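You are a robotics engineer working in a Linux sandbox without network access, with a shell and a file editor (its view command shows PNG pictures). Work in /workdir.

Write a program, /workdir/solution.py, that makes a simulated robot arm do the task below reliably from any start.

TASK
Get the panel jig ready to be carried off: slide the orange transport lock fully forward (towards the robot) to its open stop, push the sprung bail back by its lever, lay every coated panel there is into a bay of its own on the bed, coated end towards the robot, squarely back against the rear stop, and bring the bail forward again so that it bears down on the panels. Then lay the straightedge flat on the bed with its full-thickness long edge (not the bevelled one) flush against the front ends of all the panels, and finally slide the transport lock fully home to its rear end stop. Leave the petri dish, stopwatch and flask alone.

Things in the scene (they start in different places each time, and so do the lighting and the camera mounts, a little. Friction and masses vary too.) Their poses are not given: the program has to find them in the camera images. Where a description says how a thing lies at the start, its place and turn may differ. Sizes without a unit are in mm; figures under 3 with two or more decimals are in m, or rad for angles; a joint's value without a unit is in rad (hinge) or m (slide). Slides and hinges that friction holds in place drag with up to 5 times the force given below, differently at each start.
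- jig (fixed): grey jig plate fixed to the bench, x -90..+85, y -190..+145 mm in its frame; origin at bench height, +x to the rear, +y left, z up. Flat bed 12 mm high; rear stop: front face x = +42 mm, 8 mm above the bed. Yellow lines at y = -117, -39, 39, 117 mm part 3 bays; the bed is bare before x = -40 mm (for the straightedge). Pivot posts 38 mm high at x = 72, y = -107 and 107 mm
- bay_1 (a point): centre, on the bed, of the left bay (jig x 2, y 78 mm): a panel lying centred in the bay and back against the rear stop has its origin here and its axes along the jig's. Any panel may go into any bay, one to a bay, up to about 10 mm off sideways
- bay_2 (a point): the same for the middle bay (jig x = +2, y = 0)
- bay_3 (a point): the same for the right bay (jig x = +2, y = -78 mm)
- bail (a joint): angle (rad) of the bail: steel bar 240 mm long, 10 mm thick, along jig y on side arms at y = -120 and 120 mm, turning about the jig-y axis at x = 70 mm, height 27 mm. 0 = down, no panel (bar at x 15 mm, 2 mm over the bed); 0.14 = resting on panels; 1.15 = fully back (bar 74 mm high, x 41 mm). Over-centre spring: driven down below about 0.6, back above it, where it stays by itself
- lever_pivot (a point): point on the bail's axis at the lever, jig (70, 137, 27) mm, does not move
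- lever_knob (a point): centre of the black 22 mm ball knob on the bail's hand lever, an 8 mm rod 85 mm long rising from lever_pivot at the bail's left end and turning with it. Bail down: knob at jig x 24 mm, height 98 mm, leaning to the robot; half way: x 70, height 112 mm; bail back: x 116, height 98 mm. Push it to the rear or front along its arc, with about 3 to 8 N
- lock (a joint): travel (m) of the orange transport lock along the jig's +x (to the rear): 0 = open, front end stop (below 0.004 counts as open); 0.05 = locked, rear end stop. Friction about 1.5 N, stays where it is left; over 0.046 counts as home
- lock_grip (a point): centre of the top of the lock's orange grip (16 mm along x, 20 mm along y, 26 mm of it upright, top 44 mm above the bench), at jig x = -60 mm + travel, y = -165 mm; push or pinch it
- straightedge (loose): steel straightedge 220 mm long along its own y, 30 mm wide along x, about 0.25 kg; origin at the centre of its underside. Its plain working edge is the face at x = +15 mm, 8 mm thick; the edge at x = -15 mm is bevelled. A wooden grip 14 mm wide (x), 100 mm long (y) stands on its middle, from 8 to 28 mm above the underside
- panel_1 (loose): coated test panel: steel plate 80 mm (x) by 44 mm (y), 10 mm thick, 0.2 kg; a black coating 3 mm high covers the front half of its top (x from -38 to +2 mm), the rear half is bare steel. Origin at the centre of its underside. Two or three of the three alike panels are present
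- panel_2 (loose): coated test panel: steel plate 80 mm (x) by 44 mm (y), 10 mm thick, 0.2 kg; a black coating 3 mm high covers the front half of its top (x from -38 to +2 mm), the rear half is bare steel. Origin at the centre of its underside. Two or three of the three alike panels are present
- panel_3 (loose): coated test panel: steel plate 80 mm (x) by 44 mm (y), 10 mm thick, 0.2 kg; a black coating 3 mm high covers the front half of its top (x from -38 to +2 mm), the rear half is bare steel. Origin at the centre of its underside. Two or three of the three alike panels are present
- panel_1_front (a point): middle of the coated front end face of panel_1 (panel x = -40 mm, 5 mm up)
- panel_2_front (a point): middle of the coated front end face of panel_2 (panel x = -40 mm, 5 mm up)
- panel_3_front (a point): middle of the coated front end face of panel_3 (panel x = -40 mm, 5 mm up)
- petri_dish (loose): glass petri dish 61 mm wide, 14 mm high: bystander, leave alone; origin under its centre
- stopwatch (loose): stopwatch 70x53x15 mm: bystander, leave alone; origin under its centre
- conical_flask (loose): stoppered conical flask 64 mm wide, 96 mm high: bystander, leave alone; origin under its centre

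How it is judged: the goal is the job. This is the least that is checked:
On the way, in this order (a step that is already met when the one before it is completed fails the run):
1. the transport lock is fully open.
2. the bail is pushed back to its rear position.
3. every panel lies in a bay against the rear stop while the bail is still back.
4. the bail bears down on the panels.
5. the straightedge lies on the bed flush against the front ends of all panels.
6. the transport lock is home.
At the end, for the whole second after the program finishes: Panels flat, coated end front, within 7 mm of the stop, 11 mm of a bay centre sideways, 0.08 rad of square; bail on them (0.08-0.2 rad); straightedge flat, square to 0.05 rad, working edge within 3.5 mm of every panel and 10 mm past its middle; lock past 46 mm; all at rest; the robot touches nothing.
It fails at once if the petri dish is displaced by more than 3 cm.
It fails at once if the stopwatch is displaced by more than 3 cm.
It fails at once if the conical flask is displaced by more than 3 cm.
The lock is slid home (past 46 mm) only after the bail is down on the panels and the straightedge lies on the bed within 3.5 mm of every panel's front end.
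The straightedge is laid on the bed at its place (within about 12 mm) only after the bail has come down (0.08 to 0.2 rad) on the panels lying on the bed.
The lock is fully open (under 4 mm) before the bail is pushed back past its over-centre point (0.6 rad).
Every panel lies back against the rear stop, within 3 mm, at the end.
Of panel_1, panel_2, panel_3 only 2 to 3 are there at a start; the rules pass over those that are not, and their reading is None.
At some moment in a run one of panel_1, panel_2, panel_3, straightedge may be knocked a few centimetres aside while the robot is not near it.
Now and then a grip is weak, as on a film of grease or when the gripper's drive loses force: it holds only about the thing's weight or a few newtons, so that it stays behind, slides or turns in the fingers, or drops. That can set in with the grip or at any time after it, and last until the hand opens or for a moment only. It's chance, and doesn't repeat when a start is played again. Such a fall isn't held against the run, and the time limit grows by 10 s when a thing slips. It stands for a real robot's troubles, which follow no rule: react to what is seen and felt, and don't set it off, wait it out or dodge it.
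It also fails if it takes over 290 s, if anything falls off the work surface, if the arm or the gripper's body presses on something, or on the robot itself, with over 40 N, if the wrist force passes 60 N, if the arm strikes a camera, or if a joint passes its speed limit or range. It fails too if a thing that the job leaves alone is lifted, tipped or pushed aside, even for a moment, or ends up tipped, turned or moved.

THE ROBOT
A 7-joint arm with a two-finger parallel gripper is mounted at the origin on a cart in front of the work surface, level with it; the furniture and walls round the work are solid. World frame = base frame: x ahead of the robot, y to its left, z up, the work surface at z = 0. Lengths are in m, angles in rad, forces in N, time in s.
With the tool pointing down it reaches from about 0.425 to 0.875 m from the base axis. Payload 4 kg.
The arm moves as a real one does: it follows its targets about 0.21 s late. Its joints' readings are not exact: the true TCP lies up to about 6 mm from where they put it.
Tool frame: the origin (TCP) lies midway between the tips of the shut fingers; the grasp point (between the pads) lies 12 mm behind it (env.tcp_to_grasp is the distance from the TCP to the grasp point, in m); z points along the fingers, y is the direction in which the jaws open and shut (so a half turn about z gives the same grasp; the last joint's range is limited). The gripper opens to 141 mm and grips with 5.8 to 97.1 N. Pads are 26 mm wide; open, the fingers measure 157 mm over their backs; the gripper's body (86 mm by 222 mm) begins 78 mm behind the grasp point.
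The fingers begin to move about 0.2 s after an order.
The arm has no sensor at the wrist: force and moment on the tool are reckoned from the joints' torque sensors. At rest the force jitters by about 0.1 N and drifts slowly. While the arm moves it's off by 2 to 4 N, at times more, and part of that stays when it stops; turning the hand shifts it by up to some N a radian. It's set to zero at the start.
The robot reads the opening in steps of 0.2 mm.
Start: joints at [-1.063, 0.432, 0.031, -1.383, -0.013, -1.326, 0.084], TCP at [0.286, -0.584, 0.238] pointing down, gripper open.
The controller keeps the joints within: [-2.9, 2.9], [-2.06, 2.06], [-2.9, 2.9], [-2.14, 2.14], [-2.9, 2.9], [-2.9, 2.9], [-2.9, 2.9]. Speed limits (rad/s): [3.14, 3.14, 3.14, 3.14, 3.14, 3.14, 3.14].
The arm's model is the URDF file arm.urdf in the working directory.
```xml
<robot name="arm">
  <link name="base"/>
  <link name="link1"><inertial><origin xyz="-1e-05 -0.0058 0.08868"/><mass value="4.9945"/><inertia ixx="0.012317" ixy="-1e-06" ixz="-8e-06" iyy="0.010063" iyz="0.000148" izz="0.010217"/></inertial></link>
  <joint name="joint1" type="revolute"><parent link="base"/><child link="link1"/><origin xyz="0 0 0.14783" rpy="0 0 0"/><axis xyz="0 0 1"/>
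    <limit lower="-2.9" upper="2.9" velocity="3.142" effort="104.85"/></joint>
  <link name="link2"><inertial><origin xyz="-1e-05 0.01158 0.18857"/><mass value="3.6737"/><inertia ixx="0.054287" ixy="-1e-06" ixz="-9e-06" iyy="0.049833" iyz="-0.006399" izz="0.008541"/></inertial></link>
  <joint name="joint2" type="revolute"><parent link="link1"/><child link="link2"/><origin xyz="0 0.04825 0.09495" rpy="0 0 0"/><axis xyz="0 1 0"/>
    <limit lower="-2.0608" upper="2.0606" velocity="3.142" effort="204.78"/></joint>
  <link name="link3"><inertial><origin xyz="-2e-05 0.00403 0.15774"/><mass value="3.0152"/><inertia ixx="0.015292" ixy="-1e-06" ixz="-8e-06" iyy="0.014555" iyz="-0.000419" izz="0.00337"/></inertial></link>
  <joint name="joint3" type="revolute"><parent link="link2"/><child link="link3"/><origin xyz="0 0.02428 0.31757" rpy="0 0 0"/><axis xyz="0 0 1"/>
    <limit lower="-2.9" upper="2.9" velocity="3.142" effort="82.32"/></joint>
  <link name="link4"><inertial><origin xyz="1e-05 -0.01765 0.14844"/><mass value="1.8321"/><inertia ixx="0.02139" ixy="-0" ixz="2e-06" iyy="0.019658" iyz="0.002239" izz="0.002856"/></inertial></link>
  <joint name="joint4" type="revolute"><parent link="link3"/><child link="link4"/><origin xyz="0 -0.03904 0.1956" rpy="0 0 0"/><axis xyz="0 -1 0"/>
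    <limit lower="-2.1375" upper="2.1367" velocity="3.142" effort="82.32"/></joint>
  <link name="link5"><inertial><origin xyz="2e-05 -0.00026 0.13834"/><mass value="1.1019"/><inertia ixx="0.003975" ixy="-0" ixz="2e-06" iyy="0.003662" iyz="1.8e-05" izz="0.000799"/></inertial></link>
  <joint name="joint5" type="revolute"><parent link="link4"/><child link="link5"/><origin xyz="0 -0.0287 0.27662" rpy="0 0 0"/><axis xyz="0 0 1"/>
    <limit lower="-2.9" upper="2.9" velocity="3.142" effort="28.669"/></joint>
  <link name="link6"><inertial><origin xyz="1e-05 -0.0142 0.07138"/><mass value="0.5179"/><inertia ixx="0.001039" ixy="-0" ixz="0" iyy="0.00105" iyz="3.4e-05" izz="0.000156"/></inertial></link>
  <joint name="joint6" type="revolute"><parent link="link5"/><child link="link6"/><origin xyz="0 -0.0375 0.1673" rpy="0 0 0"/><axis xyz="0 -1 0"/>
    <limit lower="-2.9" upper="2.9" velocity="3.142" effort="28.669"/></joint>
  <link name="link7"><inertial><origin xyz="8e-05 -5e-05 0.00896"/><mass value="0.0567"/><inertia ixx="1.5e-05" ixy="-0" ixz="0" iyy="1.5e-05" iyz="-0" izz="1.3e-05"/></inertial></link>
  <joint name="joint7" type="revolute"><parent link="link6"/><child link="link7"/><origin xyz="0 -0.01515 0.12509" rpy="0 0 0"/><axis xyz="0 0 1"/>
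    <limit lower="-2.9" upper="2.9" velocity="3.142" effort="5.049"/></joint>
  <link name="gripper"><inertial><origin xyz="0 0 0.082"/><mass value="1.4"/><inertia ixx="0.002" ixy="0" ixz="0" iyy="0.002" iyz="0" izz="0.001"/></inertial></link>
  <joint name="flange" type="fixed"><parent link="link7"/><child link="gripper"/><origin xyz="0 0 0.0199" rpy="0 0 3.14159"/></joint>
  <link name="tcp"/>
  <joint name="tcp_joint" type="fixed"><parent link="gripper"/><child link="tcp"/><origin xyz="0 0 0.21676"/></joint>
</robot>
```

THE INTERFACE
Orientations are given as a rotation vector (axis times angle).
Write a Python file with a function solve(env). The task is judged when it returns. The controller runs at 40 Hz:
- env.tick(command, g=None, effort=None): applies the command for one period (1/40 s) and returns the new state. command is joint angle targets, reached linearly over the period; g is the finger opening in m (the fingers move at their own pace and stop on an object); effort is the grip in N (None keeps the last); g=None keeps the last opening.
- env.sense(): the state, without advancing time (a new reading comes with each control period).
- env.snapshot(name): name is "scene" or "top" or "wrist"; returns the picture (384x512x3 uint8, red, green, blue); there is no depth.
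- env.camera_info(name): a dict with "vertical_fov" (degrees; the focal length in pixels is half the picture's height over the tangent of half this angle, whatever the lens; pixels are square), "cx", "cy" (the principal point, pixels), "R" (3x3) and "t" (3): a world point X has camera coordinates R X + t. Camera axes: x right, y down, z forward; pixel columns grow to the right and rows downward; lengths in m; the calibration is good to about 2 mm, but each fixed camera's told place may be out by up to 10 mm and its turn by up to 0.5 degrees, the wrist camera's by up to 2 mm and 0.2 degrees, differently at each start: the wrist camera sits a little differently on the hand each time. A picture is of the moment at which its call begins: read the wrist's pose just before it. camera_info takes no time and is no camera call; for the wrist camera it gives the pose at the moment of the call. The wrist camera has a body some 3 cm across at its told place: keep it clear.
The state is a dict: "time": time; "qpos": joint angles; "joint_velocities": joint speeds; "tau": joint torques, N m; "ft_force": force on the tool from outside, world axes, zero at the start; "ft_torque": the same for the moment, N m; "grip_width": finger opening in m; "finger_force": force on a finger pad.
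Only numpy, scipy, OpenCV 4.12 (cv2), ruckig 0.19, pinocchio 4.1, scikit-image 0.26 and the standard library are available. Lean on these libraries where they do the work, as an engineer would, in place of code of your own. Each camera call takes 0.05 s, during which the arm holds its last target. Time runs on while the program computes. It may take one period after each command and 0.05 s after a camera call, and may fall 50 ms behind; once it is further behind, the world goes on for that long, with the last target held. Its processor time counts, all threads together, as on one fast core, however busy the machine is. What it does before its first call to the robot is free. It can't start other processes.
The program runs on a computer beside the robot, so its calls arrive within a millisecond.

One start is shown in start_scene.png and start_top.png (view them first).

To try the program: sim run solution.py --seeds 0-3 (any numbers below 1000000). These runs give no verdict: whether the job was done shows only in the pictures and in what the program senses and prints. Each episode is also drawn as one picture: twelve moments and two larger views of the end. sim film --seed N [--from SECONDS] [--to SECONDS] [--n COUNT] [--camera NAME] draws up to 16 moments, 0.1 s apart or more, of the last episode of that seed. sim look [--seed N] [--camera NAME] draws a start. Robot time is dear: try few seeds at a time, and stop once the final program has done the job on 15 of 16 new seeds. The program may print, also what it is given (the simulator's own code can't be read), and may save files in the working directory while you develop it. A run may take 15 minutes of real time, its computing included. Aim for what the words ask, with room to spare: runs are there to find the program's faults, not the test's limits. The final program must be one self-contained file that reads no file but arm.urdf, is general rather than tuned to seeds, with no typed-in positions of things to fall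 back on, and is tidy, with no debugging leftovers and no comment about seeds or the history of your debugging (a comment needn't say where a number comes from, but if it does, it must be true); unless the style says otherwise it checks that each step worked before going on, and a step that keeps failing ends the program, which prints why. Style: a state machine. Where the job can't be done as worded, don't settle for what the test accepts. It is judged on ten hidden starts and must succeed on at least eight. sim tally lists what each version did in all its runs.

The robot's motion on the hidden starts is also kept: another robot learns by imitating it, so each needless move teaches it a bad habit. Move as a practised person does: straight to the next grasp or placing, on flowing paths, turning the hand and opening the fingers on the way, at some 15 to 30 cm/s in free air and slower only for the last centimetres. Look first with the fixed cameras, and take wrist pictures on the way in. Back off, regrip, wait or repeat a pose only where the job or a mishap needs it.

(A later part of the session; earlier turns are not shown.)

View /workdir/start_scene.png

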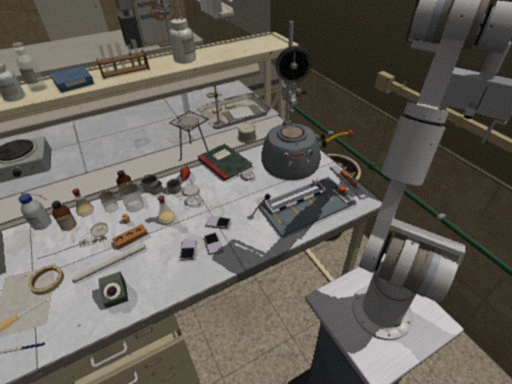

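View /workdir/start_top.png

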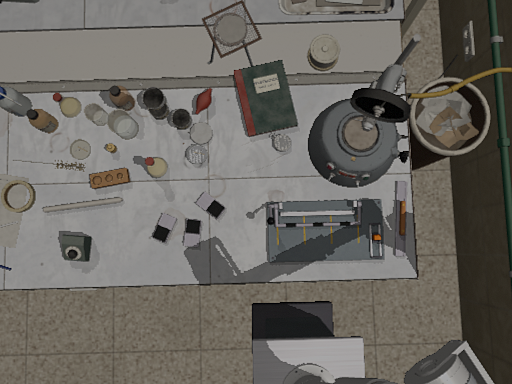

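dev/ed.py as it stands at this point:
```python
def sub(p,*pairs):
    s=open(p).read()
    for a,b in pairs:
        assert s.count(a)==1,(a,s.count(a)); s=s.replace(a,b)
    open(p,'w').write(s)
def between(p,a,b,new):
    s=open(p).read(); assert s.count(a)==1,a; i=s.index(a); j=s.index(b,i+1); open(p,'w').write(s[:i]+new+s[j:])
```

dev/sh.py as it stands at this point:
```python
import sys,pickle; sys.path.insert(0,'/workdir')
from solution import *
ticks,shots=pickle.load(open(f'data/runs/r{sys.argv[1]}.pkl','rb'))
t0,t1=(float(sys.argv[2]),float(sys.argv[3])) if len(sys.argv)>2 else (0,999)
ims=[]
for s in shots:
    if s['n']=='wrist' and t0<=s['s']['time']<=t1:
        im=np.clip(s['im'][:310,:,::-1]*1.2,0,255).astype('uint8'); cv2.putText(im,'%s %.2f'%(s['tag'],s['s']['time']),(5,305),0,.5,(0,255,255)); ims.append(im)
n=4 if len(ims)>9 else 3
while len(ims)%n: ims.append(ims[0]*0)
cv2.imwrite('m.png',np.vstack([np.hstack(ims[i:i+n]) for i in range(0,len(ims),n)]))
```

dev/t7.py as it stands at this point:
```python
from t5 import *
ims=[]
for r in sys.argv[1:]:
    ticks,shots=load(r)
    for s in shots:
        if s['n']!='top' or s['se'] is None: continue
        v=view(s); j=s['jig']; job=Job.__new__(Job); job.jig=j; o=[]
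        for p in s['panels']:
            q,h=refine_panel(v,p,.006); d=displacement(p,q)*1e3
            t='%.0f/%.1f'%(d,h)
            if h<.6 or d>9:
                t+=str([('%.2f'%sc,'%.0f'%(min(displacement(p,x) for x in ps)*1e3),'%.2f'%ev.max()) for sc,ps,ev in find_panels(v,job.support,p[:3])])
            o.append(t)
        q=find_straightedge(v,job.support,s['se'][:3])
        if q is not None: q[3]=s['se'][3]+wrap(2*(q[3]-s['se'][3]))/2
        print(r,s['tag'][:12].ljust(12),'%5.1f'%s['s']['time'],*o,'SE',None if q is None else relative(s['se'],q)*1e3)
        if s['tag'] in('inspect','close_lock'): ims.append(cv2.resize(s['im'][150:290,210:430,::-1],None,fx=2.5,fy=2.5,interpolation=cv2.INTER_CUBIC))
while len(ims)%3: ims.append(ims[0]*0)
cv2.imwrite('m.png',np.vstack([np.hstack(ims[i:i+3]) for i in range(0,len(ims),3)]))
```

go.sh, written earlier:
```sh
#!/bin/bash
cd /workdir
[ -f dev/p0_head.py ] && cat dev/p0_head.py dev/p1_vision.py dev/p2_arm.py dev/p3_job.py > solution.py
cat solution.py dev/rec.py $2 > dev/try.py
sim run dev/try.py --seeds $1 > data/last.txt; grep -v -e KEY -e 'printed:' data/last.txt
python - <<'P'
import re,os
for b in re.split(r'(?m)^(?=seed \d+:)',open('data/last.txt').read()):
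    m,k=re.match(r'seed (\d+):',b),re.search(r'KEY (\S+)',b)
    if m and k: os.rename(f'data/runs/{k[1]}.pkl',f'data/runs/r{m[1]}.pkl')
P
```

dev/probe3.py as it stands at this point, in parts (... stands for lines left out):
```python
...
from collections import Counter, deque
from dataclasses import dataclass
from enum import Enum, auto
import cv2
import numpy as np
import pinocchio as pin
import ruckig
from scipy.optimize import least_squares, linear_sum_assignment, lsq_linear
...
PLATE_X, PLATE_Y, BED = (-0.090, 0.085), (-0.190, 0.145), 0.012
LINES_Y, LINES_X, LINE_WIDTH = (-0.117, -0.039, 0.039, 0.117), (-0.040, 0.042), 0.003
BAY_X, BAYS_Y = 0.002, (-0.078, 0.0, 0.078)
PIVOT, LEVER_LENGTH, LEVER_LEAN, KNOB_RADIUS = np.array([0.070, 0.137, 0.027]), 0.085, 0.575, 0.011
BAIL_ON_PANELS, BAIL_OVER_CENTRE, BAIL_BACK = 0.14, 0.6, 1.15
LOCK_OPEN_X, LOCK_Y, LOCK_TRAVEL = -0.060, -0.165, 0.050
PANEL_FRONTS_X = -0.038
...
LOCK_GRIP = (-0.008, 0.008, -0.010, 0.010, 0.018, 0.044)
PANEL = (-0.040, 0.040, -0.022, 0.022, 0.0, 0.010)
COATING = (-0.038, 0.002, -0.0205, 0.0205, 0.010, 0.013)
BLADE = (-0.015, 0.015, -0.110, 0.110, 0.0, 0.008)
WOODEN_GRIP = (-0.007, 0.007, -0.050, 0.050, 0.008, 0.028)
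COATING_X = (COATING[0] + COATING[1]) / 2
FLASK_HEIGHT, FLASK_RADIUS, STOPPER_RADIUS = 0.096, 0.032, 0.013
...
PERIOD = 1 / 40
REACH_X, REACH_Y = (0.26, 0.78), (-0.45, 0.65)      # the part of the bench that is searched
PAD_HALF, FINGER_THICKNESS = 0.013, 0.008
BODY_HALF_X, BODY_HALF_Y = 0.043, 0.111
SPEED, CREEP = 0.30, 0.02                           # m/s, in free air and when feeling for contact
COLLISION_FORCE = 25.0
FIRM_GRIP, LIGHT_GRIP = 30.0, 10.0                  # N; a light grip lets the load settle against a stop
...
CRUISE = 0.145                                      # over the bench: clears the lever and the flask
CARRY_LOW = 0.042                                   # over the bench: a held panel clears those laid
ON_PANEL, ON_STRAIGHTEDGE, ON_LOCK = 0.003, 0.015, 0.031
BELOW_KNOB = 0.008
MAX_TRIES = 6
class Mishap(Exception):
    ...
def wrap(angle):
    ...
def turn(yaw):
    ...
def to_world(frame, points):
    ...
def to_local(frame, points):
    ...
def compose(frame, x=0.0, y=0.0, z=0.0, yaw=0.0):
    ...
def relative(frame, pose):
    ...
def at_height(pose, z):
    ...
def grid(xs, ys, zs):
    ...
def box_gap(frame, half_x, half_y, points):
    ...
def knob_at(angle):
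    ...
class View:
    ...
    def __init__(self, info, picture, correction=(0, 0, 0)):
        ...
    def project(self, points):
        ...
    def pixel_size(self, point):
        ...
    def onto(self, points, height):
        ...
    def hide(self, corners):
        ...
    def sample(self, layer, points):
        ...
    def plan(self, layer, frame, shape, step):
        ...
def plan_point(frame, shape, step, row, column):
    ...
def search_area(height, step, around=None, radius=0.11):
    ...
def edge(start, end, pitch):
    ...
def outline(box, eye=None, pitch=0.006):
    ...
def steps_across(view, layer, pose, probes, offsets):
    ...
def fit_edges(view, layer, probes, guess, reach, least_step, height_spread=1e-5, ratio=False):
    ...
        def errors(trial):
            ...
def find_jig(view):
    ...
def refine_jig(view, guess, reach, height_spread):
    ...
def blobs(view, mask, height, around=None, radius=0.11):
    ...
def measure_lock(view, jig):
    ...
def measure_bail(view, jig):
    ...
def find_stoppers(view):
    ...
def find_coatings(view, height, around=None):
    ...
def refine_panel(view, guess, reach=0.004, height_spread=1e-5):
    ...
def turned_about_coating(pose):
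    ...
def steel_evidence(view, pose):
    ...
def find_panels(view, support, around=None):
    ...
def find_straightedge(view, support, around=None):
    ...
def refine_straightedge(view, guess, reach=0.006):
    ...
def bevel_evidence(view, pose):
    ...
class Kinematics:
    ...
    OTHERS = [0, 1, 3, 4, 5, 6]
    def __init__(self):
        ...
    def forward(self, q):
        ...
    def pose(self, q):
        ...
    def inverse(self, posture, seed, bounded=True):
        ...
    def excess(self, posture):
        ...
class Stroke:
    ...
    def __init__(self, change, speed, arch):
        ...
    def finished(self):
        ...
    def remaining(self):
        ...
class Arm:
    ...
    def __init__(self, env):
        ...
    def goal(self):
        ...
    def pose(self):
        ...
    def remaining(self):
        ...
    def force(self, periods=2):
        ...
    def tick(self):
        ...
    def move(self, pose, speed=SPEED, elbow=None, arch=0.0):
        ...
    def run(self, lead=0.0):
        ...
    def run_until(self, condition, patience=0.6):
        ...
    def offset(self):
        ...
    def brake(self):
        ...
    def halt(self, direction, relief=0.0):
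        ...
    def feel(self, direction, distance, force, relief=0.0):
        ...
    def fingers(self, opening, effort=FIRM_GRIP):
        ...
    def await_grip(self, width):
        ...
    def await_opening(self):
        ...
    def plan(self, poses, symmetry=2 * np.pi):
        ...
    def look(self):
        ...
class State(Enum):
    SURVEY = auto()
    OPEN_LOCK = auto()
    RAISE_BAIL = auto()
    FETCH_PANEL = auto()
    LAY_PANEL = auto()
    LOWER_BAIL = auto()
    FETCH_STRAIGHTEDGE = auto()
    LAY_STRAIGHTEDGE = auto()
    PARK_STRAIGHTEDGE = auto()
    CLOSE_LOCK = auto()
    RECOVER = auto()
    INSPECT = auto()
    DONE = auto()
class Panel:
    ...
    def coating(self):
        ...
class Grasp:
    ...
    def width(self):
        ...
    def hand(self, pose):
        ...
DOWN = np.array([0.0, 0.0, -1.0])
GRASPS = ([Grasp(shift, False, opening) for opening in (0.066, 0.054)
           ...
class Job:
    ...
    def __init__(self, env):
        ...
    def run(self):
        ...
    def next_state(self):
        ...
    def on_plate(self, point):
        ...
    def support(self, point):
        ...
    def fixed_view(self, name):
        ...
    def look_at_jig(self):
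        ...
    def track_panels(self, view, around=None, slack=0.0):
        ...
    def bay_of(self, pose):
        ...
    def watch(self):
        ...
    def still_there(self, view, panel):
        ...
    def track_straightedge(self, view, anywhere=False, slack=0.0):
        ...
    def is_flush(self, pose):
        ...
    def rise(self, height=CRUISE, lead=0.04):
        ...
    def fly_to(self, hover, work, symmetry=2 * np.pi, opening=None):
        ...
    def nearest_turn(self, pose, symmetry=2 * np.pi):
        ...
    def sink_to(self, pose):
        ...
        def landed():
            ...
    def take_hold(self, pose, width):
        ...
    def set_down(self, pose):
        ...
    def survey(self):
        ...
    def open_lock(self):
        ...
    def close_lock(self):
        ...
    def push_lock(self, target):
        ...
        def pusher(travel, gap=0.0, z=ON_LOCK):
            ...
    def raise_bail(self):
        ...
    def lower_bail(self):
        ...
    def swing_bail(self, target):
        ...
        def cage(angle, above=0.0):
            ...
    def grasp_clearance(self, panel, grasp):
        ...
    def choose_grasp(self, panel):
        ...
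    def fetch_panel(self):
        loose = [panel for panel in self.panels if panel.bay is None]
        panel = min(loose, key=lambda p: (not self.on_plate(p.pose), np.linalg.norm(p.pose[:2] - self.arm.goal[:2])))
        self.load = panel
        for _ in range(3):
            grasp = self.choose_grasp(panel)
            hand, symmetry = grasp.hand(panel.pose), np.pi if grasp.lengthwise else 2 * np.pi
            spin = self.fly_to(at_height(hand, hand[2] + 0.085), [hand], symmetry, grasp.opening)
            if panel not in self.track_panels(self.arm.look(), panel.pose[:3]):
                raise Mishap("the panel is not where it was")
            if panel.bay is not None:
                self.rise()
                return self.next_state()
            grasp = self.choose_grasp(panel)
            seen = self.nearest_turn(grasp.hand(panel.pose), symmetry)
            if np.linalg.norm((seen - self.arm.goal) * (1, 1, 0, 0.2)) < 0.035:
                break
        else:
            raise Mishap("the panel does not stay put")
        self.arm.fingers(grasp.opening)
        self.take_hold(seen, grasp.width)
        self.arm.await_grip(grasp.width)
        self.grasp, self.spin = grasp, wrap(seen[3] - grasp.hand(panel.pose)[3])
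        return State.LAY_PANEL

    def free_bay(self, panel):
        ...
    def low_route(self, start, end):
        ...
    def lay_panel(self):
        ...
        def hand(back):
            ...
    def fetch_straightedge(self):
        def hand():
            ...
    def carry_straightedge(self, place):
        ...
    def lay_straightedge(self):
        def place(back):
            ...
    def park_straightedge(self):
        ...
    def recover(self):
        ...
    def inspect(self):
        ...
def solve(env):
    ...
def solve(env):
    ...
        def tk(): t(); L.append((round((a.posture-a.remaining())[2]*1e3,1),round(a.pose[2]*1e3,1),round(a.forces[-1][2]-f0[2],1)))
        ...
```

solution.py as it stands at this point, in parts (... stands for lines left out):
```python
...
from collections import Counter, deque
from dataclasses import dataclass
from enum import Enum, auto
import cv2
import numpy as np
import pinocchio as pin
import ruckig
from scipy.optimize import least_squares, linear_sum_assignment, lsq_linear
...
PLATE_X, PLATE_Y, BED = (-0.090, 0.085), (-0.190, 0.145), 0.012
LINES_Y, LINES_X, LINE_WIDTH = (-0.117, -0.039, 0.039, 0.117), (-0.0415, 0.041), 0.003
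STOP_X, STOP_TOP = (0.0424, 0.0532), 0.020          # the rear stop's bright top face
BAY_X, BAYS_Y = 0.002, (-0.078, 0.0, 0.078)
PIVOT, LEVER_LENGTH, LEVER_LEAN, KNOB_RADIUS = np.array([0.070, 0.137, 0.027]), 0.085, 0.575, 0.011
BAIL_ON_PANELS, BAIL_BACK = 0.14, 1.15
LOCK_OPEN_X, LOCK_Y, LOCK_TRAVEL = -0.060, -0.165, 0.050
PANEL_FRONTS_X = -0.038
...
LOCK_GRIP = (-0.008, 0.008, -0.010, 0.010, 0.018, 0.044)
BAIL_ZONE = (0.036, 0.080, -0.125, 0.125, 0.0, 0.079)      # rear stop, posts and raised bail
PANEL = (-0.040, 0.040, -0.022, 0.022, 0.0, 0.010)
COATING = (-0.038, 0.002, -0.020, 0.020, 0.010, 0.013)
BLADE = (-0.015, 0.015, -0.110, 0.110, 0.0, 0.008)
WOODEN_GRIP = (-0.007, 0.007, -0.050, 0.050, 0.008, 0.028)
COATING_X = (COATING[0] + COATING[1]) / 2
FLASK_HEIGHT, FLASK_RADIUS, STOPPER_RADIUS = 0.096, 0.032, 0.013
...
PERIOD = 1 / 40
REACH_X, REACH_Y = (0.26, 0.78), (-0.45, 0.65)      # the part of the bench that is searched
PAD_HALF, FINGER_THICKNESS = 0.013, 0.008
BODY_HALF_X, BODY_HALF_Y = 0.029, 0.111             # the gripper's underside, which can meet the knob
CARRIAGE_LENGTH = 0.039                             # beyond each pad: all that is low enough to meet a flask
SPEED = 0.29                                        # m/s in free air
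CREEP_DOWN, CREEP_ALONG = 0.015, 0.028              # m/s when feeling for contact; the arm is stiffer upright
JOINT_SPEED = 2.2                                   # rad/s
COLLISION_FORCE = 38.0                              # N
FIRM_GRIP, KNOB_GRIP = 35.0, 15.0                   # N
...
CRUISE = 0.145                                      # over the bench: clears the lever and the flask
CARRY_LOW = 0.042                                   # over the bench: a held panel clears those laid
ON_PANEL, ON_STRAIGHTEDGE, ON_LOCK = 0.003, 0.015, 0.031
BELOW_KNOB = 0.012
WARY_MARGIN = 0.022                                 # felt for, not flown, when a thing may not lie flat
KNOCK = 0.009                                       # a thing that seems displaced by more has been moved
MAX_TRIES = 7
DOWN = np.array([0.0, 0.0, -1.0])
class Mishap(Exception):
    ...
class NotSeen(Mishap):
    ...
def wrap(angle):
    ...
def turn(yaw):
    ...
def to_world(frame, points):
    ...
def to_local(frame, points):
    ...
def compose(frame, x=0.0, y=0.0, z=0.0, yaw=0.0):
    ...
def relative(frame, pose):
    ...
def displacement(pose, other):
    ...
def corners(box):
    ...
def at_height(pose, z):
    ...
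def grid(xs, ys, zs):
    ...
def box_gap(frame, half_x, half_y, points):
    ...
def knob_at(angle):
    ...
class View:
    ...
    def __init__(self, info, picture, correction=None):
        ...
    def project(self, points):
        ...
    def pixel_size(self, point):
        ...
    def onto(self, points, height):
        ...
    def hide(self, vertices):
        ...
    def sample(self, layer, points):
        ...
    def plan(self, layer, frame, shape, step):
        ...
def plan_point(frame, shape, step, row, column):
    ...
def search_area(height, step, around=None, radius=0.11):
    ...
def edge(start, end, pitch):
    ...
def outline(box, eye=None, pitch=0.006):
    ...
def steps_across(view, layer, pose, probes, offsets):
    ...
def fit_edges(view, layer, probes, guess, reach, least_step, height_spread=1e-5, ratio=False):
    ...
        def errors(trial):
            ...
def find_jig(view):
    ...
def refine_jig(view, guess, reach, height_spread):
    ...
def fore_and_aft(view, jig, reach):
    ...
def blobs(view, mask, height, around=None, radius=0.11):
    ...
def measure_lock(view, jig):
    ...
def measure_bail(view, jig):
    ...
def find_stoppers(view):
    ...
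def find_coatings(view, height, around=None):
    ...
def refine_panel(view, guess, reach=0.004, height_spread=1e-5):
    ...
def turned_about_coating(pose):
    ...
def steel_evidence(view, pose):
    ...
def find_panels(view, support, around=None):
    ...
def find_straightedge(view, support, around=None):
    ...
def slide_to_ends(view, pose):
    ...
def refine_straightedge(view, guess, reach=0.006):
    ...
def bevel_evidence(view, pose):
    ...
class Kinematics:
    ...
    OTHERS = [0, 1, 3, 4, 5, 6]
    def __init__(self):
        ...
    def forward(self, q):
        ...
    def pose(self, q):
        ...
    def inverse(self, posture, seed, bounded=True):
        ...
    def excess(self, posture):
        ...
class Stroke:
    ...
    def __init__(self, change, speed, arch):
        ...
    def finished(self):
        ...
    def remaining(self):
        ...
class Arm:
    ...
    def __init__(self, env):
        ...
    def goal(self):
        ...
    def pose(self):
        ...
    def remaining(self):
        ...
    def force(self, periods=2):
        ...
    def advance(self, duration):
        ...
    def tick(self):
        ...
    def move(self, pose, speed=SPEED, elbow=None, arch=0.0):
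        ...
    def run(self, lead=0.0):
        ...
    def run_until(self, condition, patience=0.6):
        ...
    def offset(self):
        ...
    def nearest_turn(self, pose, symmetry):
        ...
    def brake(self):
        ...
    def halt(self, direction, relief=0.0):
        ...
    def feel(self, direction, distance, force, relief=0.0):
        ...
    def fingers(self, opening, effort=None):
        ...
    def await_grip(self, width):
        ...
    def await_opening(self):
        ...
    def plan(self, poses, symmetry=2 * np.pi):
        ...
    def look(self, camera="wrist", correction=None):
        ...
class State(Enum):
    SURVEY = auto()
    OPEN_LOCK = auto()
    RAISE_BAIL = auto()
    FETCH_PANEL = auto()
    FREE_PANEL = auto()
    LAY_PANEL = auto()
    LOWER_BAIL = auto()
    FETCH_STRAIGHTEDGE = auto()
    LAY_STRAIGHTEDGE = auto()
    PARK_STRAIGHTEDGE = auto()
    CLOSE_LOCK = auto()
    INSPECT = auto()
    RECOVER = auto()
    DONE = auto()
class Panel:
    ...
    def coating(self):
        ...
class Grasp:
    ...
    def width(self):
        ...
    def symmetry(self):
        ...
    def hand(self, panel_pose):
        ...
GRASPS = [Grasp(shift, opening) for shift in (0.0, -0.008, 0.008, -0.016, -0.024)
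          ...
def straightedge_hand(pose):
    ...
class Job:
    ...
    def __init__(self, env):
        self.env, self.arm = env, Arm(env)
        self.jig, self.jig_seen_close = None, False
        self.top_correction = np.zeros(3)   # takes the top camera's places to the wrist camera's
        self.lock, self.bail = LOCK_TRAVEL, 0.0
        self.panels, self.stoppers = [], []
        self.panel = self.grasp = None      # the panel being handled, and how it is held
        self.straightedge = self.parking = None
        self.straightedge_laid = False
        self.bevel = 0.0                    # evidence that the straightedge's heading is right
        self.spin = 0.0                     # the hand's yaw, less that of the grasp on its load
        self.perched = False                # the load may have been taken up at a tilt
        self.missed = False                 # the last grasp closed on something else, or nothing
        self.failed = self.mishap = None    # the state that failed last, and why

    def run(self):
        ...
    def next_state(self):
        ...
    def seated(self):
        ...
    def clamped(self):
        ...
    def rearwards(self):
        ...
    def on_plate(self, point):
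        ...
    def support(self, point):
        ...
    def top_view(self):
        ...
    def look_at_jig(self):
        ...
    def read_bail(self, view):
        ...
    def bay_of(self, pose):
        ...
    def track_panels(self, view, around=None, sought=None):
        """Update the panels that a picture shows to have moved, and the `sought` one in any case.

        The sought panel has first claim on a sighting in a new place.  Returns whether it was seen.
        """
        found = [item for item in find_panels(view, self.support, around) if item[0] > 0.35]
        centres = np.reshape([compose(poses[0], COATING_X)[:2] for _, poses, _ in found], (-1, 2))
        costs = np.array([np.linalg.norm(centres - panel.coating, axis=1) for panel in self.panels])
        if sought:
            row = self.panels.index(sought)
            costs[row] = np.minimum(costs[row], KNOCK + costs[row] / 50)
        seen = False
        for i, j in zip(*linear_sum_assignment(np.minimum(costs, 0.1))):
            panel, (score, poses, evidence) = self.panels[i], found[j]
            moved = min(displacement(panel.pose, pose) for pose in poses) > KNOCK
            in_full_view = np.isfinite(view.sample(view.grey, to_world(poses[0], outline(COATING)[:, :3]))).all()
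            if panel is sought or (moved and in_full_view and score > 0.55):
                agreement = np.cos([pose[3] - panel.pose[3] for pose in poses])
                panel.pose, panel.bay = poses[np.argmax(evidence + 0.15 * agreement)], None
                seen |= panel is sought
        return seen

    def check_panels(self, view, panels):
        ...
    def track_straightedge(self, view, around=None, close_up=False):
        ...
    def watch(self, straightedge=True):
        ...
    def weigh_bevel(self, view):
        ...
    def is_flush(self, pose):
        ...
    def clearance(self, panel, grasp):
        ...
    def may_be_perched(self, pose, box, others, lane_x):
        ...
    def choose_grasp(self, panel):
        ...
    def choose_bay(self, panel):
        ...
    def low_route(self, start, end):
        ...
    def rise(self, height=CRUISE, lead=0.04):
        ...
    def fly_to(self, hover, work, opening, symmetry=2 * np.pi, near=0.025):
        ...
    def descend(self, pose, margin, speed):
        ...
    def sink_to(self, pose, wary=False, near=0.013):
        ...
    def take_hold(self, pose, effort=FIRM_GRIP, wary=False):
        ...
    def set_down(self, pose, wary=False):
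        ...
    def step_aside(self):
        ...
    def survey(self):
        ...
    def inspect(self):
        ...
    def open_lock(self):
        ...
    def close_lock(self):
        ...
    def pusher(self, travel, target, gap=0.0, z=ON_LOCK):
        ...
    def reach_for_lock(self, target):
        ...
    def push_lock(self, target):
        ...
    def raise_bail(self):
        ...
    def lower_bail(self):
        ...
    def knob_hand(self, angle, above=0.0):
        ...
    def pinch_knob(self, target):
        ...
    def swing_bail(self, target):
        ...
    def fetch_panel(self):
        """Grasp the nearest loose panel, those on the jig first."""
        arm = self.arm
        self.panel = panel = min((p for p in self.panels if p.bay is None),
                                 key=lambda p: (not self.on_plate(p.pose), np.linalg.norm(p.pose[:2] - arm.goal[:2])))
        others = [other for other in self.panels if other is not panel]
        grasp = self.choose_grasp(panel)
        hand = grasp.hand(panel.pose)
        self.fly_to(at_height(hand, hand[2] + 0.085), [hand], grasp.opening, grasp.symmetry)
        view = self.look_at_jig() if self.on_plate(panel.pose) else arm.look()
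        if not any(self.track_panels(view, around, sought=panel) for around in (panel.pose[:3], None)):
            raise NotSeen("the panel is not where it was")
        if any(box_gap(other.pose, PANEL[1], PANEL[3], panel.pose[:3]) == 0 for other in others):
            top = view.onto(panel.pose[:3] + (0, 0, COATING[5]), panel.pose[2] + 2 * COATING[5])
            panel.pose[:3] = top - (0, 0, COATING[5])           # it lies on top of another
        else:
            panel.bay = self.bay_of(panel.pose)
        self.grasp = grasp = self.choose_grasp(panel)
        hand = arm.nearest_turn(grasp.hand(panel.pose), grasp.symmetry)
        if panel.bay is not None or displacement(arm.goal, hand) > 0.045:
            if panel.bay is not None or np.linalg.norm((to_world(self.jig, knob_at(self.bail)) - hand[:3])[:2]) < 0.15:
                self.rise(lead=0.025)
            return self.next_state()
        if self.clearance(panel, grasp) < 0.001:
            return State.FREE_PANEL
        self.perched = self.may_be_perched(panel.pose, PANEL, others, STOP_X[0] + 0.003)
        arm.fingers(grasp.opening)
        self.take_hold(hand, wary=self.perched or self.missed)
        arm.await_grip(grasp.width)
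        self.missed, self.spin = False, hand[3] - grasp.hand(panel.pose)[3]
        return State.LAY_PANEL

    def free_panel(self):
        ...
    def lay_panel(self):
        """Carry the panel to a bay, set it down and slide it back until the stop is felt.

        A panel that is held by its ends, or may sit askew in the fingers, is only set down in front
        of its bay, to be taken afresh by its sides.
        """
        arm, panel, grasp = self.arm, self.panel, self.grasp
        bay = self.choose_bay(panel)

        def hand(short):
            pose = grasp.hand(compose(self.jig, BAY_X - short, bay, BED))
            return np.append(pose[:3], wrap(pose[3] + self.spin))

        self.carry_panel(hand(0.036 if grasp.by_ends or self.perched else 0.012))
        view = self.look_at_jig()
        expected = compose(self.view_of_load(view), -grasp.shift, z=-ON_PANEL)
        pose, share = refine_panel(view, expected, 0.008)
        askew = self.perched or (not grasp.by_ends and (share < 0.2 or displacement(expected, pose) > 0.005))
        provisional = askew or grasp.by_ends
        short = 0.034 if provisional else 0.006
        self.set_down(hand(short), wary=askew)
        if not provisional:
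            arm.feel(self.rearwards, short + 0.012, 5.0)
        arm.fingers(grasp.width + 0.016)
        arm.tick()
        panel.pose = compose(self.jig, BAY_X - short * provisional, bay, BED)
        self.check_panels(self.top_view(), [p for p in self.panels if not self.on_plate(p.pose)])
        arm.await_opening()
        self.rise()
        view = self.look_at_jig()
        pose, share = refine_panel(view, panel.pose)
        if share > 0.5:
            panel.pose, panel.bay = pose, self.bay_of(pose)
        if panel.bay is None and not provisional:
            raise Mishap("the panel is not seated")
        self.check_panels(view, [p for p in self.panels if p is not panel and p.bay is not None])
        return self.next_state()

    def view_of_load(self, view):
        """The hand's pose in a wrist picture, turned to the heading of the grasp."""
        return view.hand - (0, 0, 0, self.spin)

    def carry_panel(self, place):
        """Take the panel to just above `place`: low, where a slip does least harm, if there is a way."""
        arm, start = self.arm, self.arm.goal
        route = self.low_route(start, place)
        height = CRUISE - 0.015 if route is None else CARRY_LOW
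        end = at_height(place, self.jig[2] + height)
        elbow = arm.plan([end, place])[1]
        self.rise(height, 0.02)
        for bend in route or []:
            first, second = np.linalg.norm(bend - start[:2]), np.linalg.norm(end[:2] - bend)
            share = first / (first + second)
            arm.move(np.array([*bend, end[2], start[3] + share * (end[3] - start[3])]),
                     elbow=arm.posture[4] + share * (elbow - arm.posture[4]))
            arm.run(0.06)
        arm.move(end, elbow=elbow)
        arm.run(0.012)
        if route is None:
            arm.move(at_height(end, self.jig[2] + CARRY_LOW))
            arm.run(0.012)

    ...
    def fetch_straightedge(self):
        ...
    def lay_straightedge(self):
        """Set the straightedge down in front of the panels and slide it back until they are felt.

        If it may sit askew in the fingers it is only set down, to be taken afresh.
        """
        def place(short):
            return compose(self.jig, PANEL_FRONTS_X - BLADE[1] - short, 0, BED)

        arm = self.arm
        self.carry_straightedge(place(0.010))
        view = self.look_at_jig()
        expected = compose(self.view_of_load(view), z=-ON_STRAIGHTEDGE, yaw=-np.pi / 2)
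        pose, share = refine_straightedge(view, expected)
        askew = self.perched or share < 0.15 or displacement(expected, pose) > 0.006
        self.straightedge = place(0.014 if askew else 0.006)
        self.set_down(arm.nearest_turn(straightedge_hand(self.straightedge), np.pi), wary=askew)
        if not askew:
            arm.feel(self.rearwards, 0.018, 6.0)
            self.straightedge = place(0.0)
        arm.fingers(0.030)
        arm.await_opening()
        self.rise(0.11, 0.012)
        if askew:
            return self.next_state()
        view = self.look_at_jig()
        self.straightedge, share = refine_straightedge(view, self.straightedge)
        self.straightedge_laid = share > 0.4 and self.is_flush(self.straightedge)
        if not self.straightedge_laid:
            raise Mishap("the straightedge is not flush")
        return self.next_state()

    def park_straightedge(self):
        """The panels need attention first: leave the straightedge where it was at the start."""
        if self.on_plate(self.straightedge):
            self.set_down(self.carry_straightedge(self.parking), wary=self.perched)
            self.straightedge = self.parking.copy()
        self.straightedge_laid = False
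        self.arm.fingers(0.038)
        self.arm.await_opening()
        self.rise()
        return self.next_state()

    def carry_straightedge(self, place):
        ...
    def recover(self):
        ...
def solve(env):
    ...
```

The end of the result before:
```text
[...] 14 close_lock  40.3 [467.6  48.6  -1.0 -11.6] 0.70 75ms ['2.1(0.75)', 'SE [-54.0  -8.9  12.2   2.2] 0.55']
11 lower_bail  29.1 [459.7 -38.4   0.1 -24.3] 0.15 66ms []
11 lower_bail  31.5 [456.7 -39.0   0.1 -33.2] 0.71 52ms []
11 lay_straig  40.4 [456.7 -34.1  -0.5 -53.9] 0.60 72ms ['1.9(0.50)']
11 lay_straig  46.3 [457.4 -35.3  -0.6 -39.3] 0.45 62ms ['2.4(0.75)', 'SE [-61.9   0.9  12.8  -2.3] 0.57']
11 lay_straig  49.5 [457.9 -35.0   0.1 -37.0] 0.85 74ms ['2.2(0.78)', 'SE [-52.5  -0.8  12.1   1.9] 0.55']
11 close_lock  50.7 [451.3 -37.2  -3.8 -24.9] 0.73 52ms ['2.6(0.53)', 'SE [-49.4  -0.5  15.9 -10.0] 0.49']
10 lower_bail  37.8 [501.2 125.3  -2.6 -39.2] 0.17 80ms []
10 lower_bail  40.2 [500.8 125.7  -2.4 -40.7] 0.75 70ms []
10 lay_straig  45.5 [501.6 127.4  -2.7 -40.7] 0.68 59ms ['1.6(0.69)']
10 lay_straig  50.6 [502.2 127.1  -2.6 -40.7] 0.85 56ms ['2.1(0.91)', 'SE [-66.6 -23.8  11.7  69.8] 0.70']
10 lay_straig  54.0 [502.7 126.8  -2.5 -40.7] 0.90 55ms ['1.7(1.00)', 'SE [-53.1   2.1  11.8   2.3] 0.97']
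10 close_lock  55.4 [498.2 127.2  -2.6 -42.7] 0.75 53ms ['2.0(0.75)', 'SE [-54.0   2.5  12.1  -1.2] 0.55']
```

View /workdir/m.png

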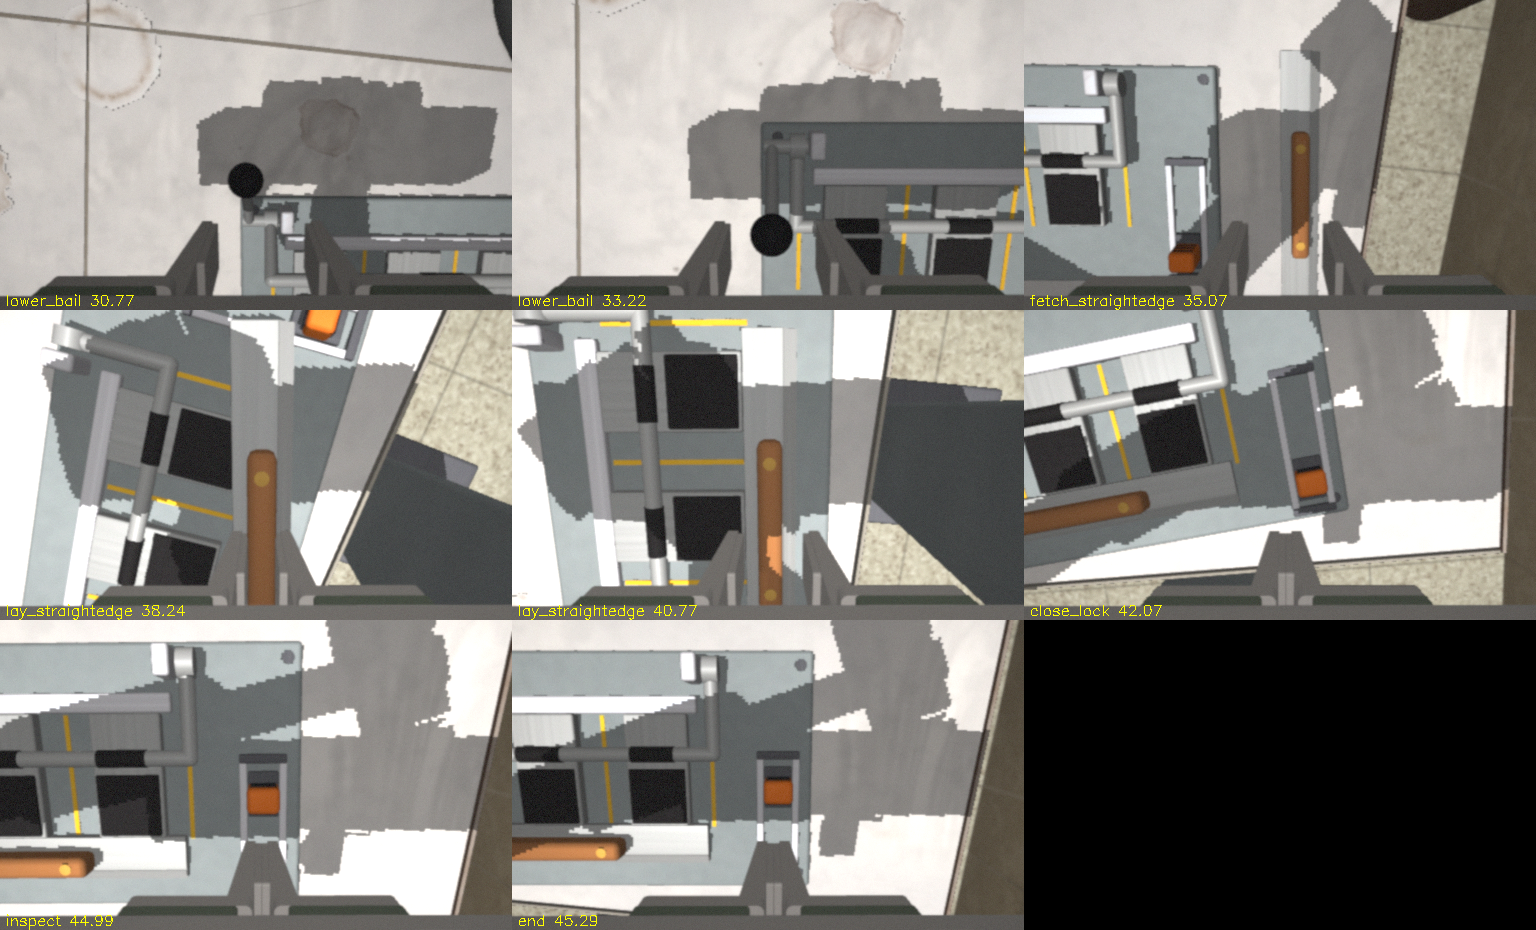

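```bash
cd /workdir && python - <<'E'
import sys; sys.path.insert(0,'dev')
from ed import *
P='solution.py'
sub(P,
("""        if not self.straightedge_laid:
            raise Mishap("the straightedge is not flush")
""","""        if not self.straightedge_laid:
            self.misfits += 1
            if self.misfits % 2 == 0:           # a panel may stand proud: have them all looked at again
                for panel in self.panels:
                    panel.bay = None
            raise Mishap("the straightedge is not flush")
"""),
("""        self.straightedge_laid = False
        self.bevel""","""        self.straightedge_laid = False
        self.misfits = 0                    # how often it would not lie flush
        self.bevel"""),
("""        self.panel = panel = min((p for p in self.panels if p.bay is None),
                                 key=lambda p: (not self.on_plate(p.pose), np.linalg.norm(p.pose[:2] - arm.goal[:2])))
""","""        loose = [panel for panel in self.panels if panel.bay is None]
        loose.sort(key=lambda p: (not self.on_plate(p.pose), np.linalg.norm(p.pose[:2] - arm.goal[:2])))
        self.panel = panel = loose[0]
"""),
("""            if panel.bay is not None or np.linalg.norm((to_world(self.jig, knob_at(self.bail)) - hand[:3])[:2]) < 0.15:
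""","""            near_lever = np.linalg.norm((self.knob_hand(self.bail) - hand)[:2]) < 0.15
            if panel.bay is not None or near_lever:
"""),
("""        """+'"""'+"""Update the panels that a picture shows to have moved, and""","""        """+'"""'+"""Update the panels that a picture plainly shows to have moved, and"""),
("""        expected = compose(self.view_of_load(view), -grasp.shift, z=-ON_PANEL)""","""        expected = compose(view.hand, yaw=-self.spin)
        expected = compose(expected, -grasp.shift, z=-ON_PANEL)"""),
)
sub(P,("""        expected = compose(view.hand, yaw=-self.spin)
        expected = compose(expected, -grasp.shift, z=-ON_PANEL)""","""        expected = compose(view.hand - (0, 0, 0, self.spin), -grasp.shift, z=-ON_PANEL)"""),
("expected = compose(self.view_of_load(view), z=-ON_STRAIGHTEDGE, yaw=-np.pi / 2)","expected = compose(view.hand, z=-ON_STRAIGHTEDGE, yaw=-self.spin - np.pi / 2)"))
between(P,"    def view_of_load","    def carry_panel","")
E
dev/go.sh 100-103
```

```text
seed 100: ran (60.56 s, 0.46 s of it while the program computed)
  peaks (forces smoothed over 0.04 s; joint_speed as a share of its limit): {'wrist_N': 20.8, 'joint_speed': 0.65}
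    21.4 s, LAY_PANEL: the load slipped out of the fingers.
    32.0 s, FETCH_STRAIGHTEDGE: the straightedge is not where it was.
    37.6 s, FETCH_STRAIGHTEDGE: the straightedge is not where it was.
    43.2 s, FETCH_STRAIGHTEDGE: the straightedge is not where it was.
    sur@0 opeloc@0 [-37.2 -165.6 31.7] raibai@5 fetpan@9 laypan@12 [-4.0 -78.0 16.2] [4.0 -76.6 16.2] fetpan@16 laypan@19 rec@21 fetpan@22 laypan@24 [-3.3 78.6 16.3] [1.9 79.0 16.4] lowbai@27 fetstr@30 rec@32 fetstr@35 rec@38 fetstr@41 rec@43 fetstr@46 bev-0.16 laystr@50 [-59.5 0.2 28.4] [-51.0 -0.8 28.2] cloloc@54 [-29.5 -164.9 30.8] ins@59
    end 59.0 jig [ 0.4978  0.1582 -0.0031 -0.0986] bail 0.14 elbow -0.75
    panels [[2.4, 79.9, 12.0, -13.6], [0.4, -74.6, 12.0, -14.1]] edge [-53.2  -2.3  12.  -14.1]
seed 101: ran (40.5 s, 0.35 s of it while the program computed)
  peaks (forces smoothed over 0.04 s; joint_speed as a share of its limit): {'wrist_N': 21.6, 'joint_speed': 0.65}
    sur@0 opeloc@0 [-37.1 -165.8 31.8] raibai@5 fetpan@9 laypan@11 [-4.1 -78.2 16.8] [2.8 -77.0 16.9] fetpan@16 laypan@19 [-3.8 78.0 15.4] [1.9 79.5 15.4] lowbai@23 fetstr@26 bev-0.19 laystr@30 [-59.3 0.2 28.0] [-51.6 -0.7 28.1] cloloc@34 [-28.9 -164.8 30.9] ins@39
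    end 38.9 jig [ 0.496   0.1441 -0.0013 -0.0856] bail 0.14 elbow -0.75
    panels [[1.4, 78.7, 12.0, 1.9], [1.5, -77.0, 12.0, 3.3]] edge [-53.4  -0.4  12.    4.3]
seed 102: ran (48.73 s, 0.43 s of it while the program computed)
  peaks (forces smoothed over 0.04 s; joint_speed as a share of its limit): {'wrist_N': 25.22, 'joint_speed': 0.71}
    sur@0 opeloc@0 [-39.1 -163.9 30.7] raibai@5 fetpan@9 laypan@12 [-4.0 -79.0 16.3] [2.4 -78.6 16.4] fetpan@17 laypan@20 [-3.6 -0.5 15.7] [2.0 0.3 15.7] fetpan@24 laypan@28 [-3.9 78.5 16.2] [2.5 79.4 16.2] lowbai@32 fetstr@35 bev-0.21 laystr@38 [-58.9 0.3 28.5] [-52.8 -1.4 28.6] cloloc@43 [-30.6 -164.8 29.7] ins@47
    end 47.2 jig [ 0.4756  0.0075 -0.0036 -0.0503] bail 0.14 elbow -0.60
    panels [[1.8, -78.6, 12.0, -3.5], [1.5, 0.6, 12.0, 4.3], [1.3, 79.9, 12.0, 3.0]] edge [-52.6  -0.8  12.    4.2]
seed 103: ran (58.23 s, 0.4 s of it while the program computed)
  peaks (forces smoothed over 0.04 s; joint_speed as a share of its limit): {'wrist_N': 26.15, 'joint_speed': 0.72}
    sur@0 opeloc@0 [-37.1 -163.8 30.6] raibai@5 fetpan@9 laypan@12 [-3.5 -78.5 16.8] [2.7 -78.2 16.8] fetpan@16 laypan@20 [-2.2 77.0 16.2] [1.7 77.5 16.2] lowbai@24 fetstr@27 bev0.20 parstr@31 raibai@32 fetpan@36 laypan@38 [-3.9 78.8 15.7] [3.0 78.1 15.7] lowbai@41 fetstr@44 bev0.20 laystr@48 [-58.6 0.7 28.2] [-50.8 -1.2 28.6] cloloc@52 [-28.3 -165.2 30.3] ins@56
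    end 56.6 jig [ 0.4578  0.015  -0.0016  0.0833] bail 0.14 elbow -0.75
    panels [[1.7, -78.8, 12.0, 11.4], [1.6, 77.9, 12.0, 12.2]] edge [-53.    3.2  12.    1.7]
seed 100 drawn, picture: /workdir/pics/film_104_100.png
seed 101 drawn, picture: /workdir/pics/film_104_101.png
seed 102 drawn, picture: /workdir/pics/film_104_102.png
seed 103 drawn, picture: /workdir/pics/film_104_103.png
4 run
```

```bash
cd /workdir && python dev/sh.py 100 29 55; cp m.png m1.png; python dev/t7.py 103 100| cut -c1-200
```

View /workdir/m1.png

View /workdir/pics/film_104_103.png

```text
103 raise_bail     8.6 0/0.9 0/1.0 SE [-0.1  3.1 -0.0 -1.6]
103 lay_panel     15.2 0/0.0[] 0/1.0 SE [-0.1  3.1 -0.0 -2.7]
103 lay_panel     23.1 3/1.0 0/0.0[] SE [-0.0  3.3  0.0 -0.7]
103 lower_bail    25.9 1/1.0 1/1.0 SE [ 0.0  3.1 -0.0 -0.7]
103 lower_bail    26.8 1/1.0 1/1.0 SE [-0.1  3.1 -0.0 -2.1]
103 fetch_straig  30.5 0/1.0 0/0.0[('0.94', '35', '0.98'), ('0.51', '80', '0.55')] SE None
103 raise_bail    35.4 1/1.0 1/1.0 SE [-1.4  0.8 -0.0  2.7]
103 lay_panel     40.3 3/1.0 0/0.0[] SE [-1.4  0.8 -0.0 -0.8]
103 lower_bail    43.1 1/1.0 1/1.0 SE [-1.4  0.7 -0.0  2.2]
103 lower_bail    44.0 1/1.0 1/1.0 SE [-1.4  0.8 -0.0  0.0]
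103 fetch_straig  47.7 0/1.0 1/1.0 SE None
103 close_lock    54.0 0/1.0 1/1.0 SE [ 0.3 -0.5  0.0  0.2]
103 inspect       56.6 0/0.0[] 1/1.0 SE [ -0.1  -3.6   0.0 -10.3]
103 end           56.7 0/0.0[] 1/1.0 SE [ -0.1  -3.5   0.0 -10.0]
100 raise_bail     8.9 0/0.9 0/0.0[] SE [-14.2  30.0   0.0 -10.4]
100 lay_panel     15.2 0/0.8 0/0.0[] SE [-14.3  30.0   0.0  -8.4]
100 lay_panel     25.8 0/0.0[] 1/1.0 SE [-14.2  30.0   0.0  -9.7]
100 lower_bail    28.5 1/0.5[] 1/1.0 SE [-14.3  30.0   0.0  -7.4]
100 lower_bail    29.5 2/0.9 1/1.0 SE [-14.3  30.0   0.0  -9.5]
100 recover       35.0 2/1.0 1/1.0 SE [-0.3  0.1 -0.0  9.9]
100 recover       40.5 2/1.0 1/1.0 SE [-0.0  0.1 -0.0  2.1]
100 recover       46.1 2/1.0 1/1.0 SE [ 0.0  0.1 -0.0  0.0]
100 fetch_straig  49.9 2/1.0 1/1.0 SE None
100 close_lock    56.5 1/1.0 1/0.9 SE [ 0.1 -2.8  0.0  2.2]
100 inspect       59.0 1/1.0 0/0.0[] SE [ 0.1 -2.8  0.0  2.5]
100 end           59.0 1/1.0 0/0.0[] SE [ 0.1 -2.7  0.0  1.9]
```

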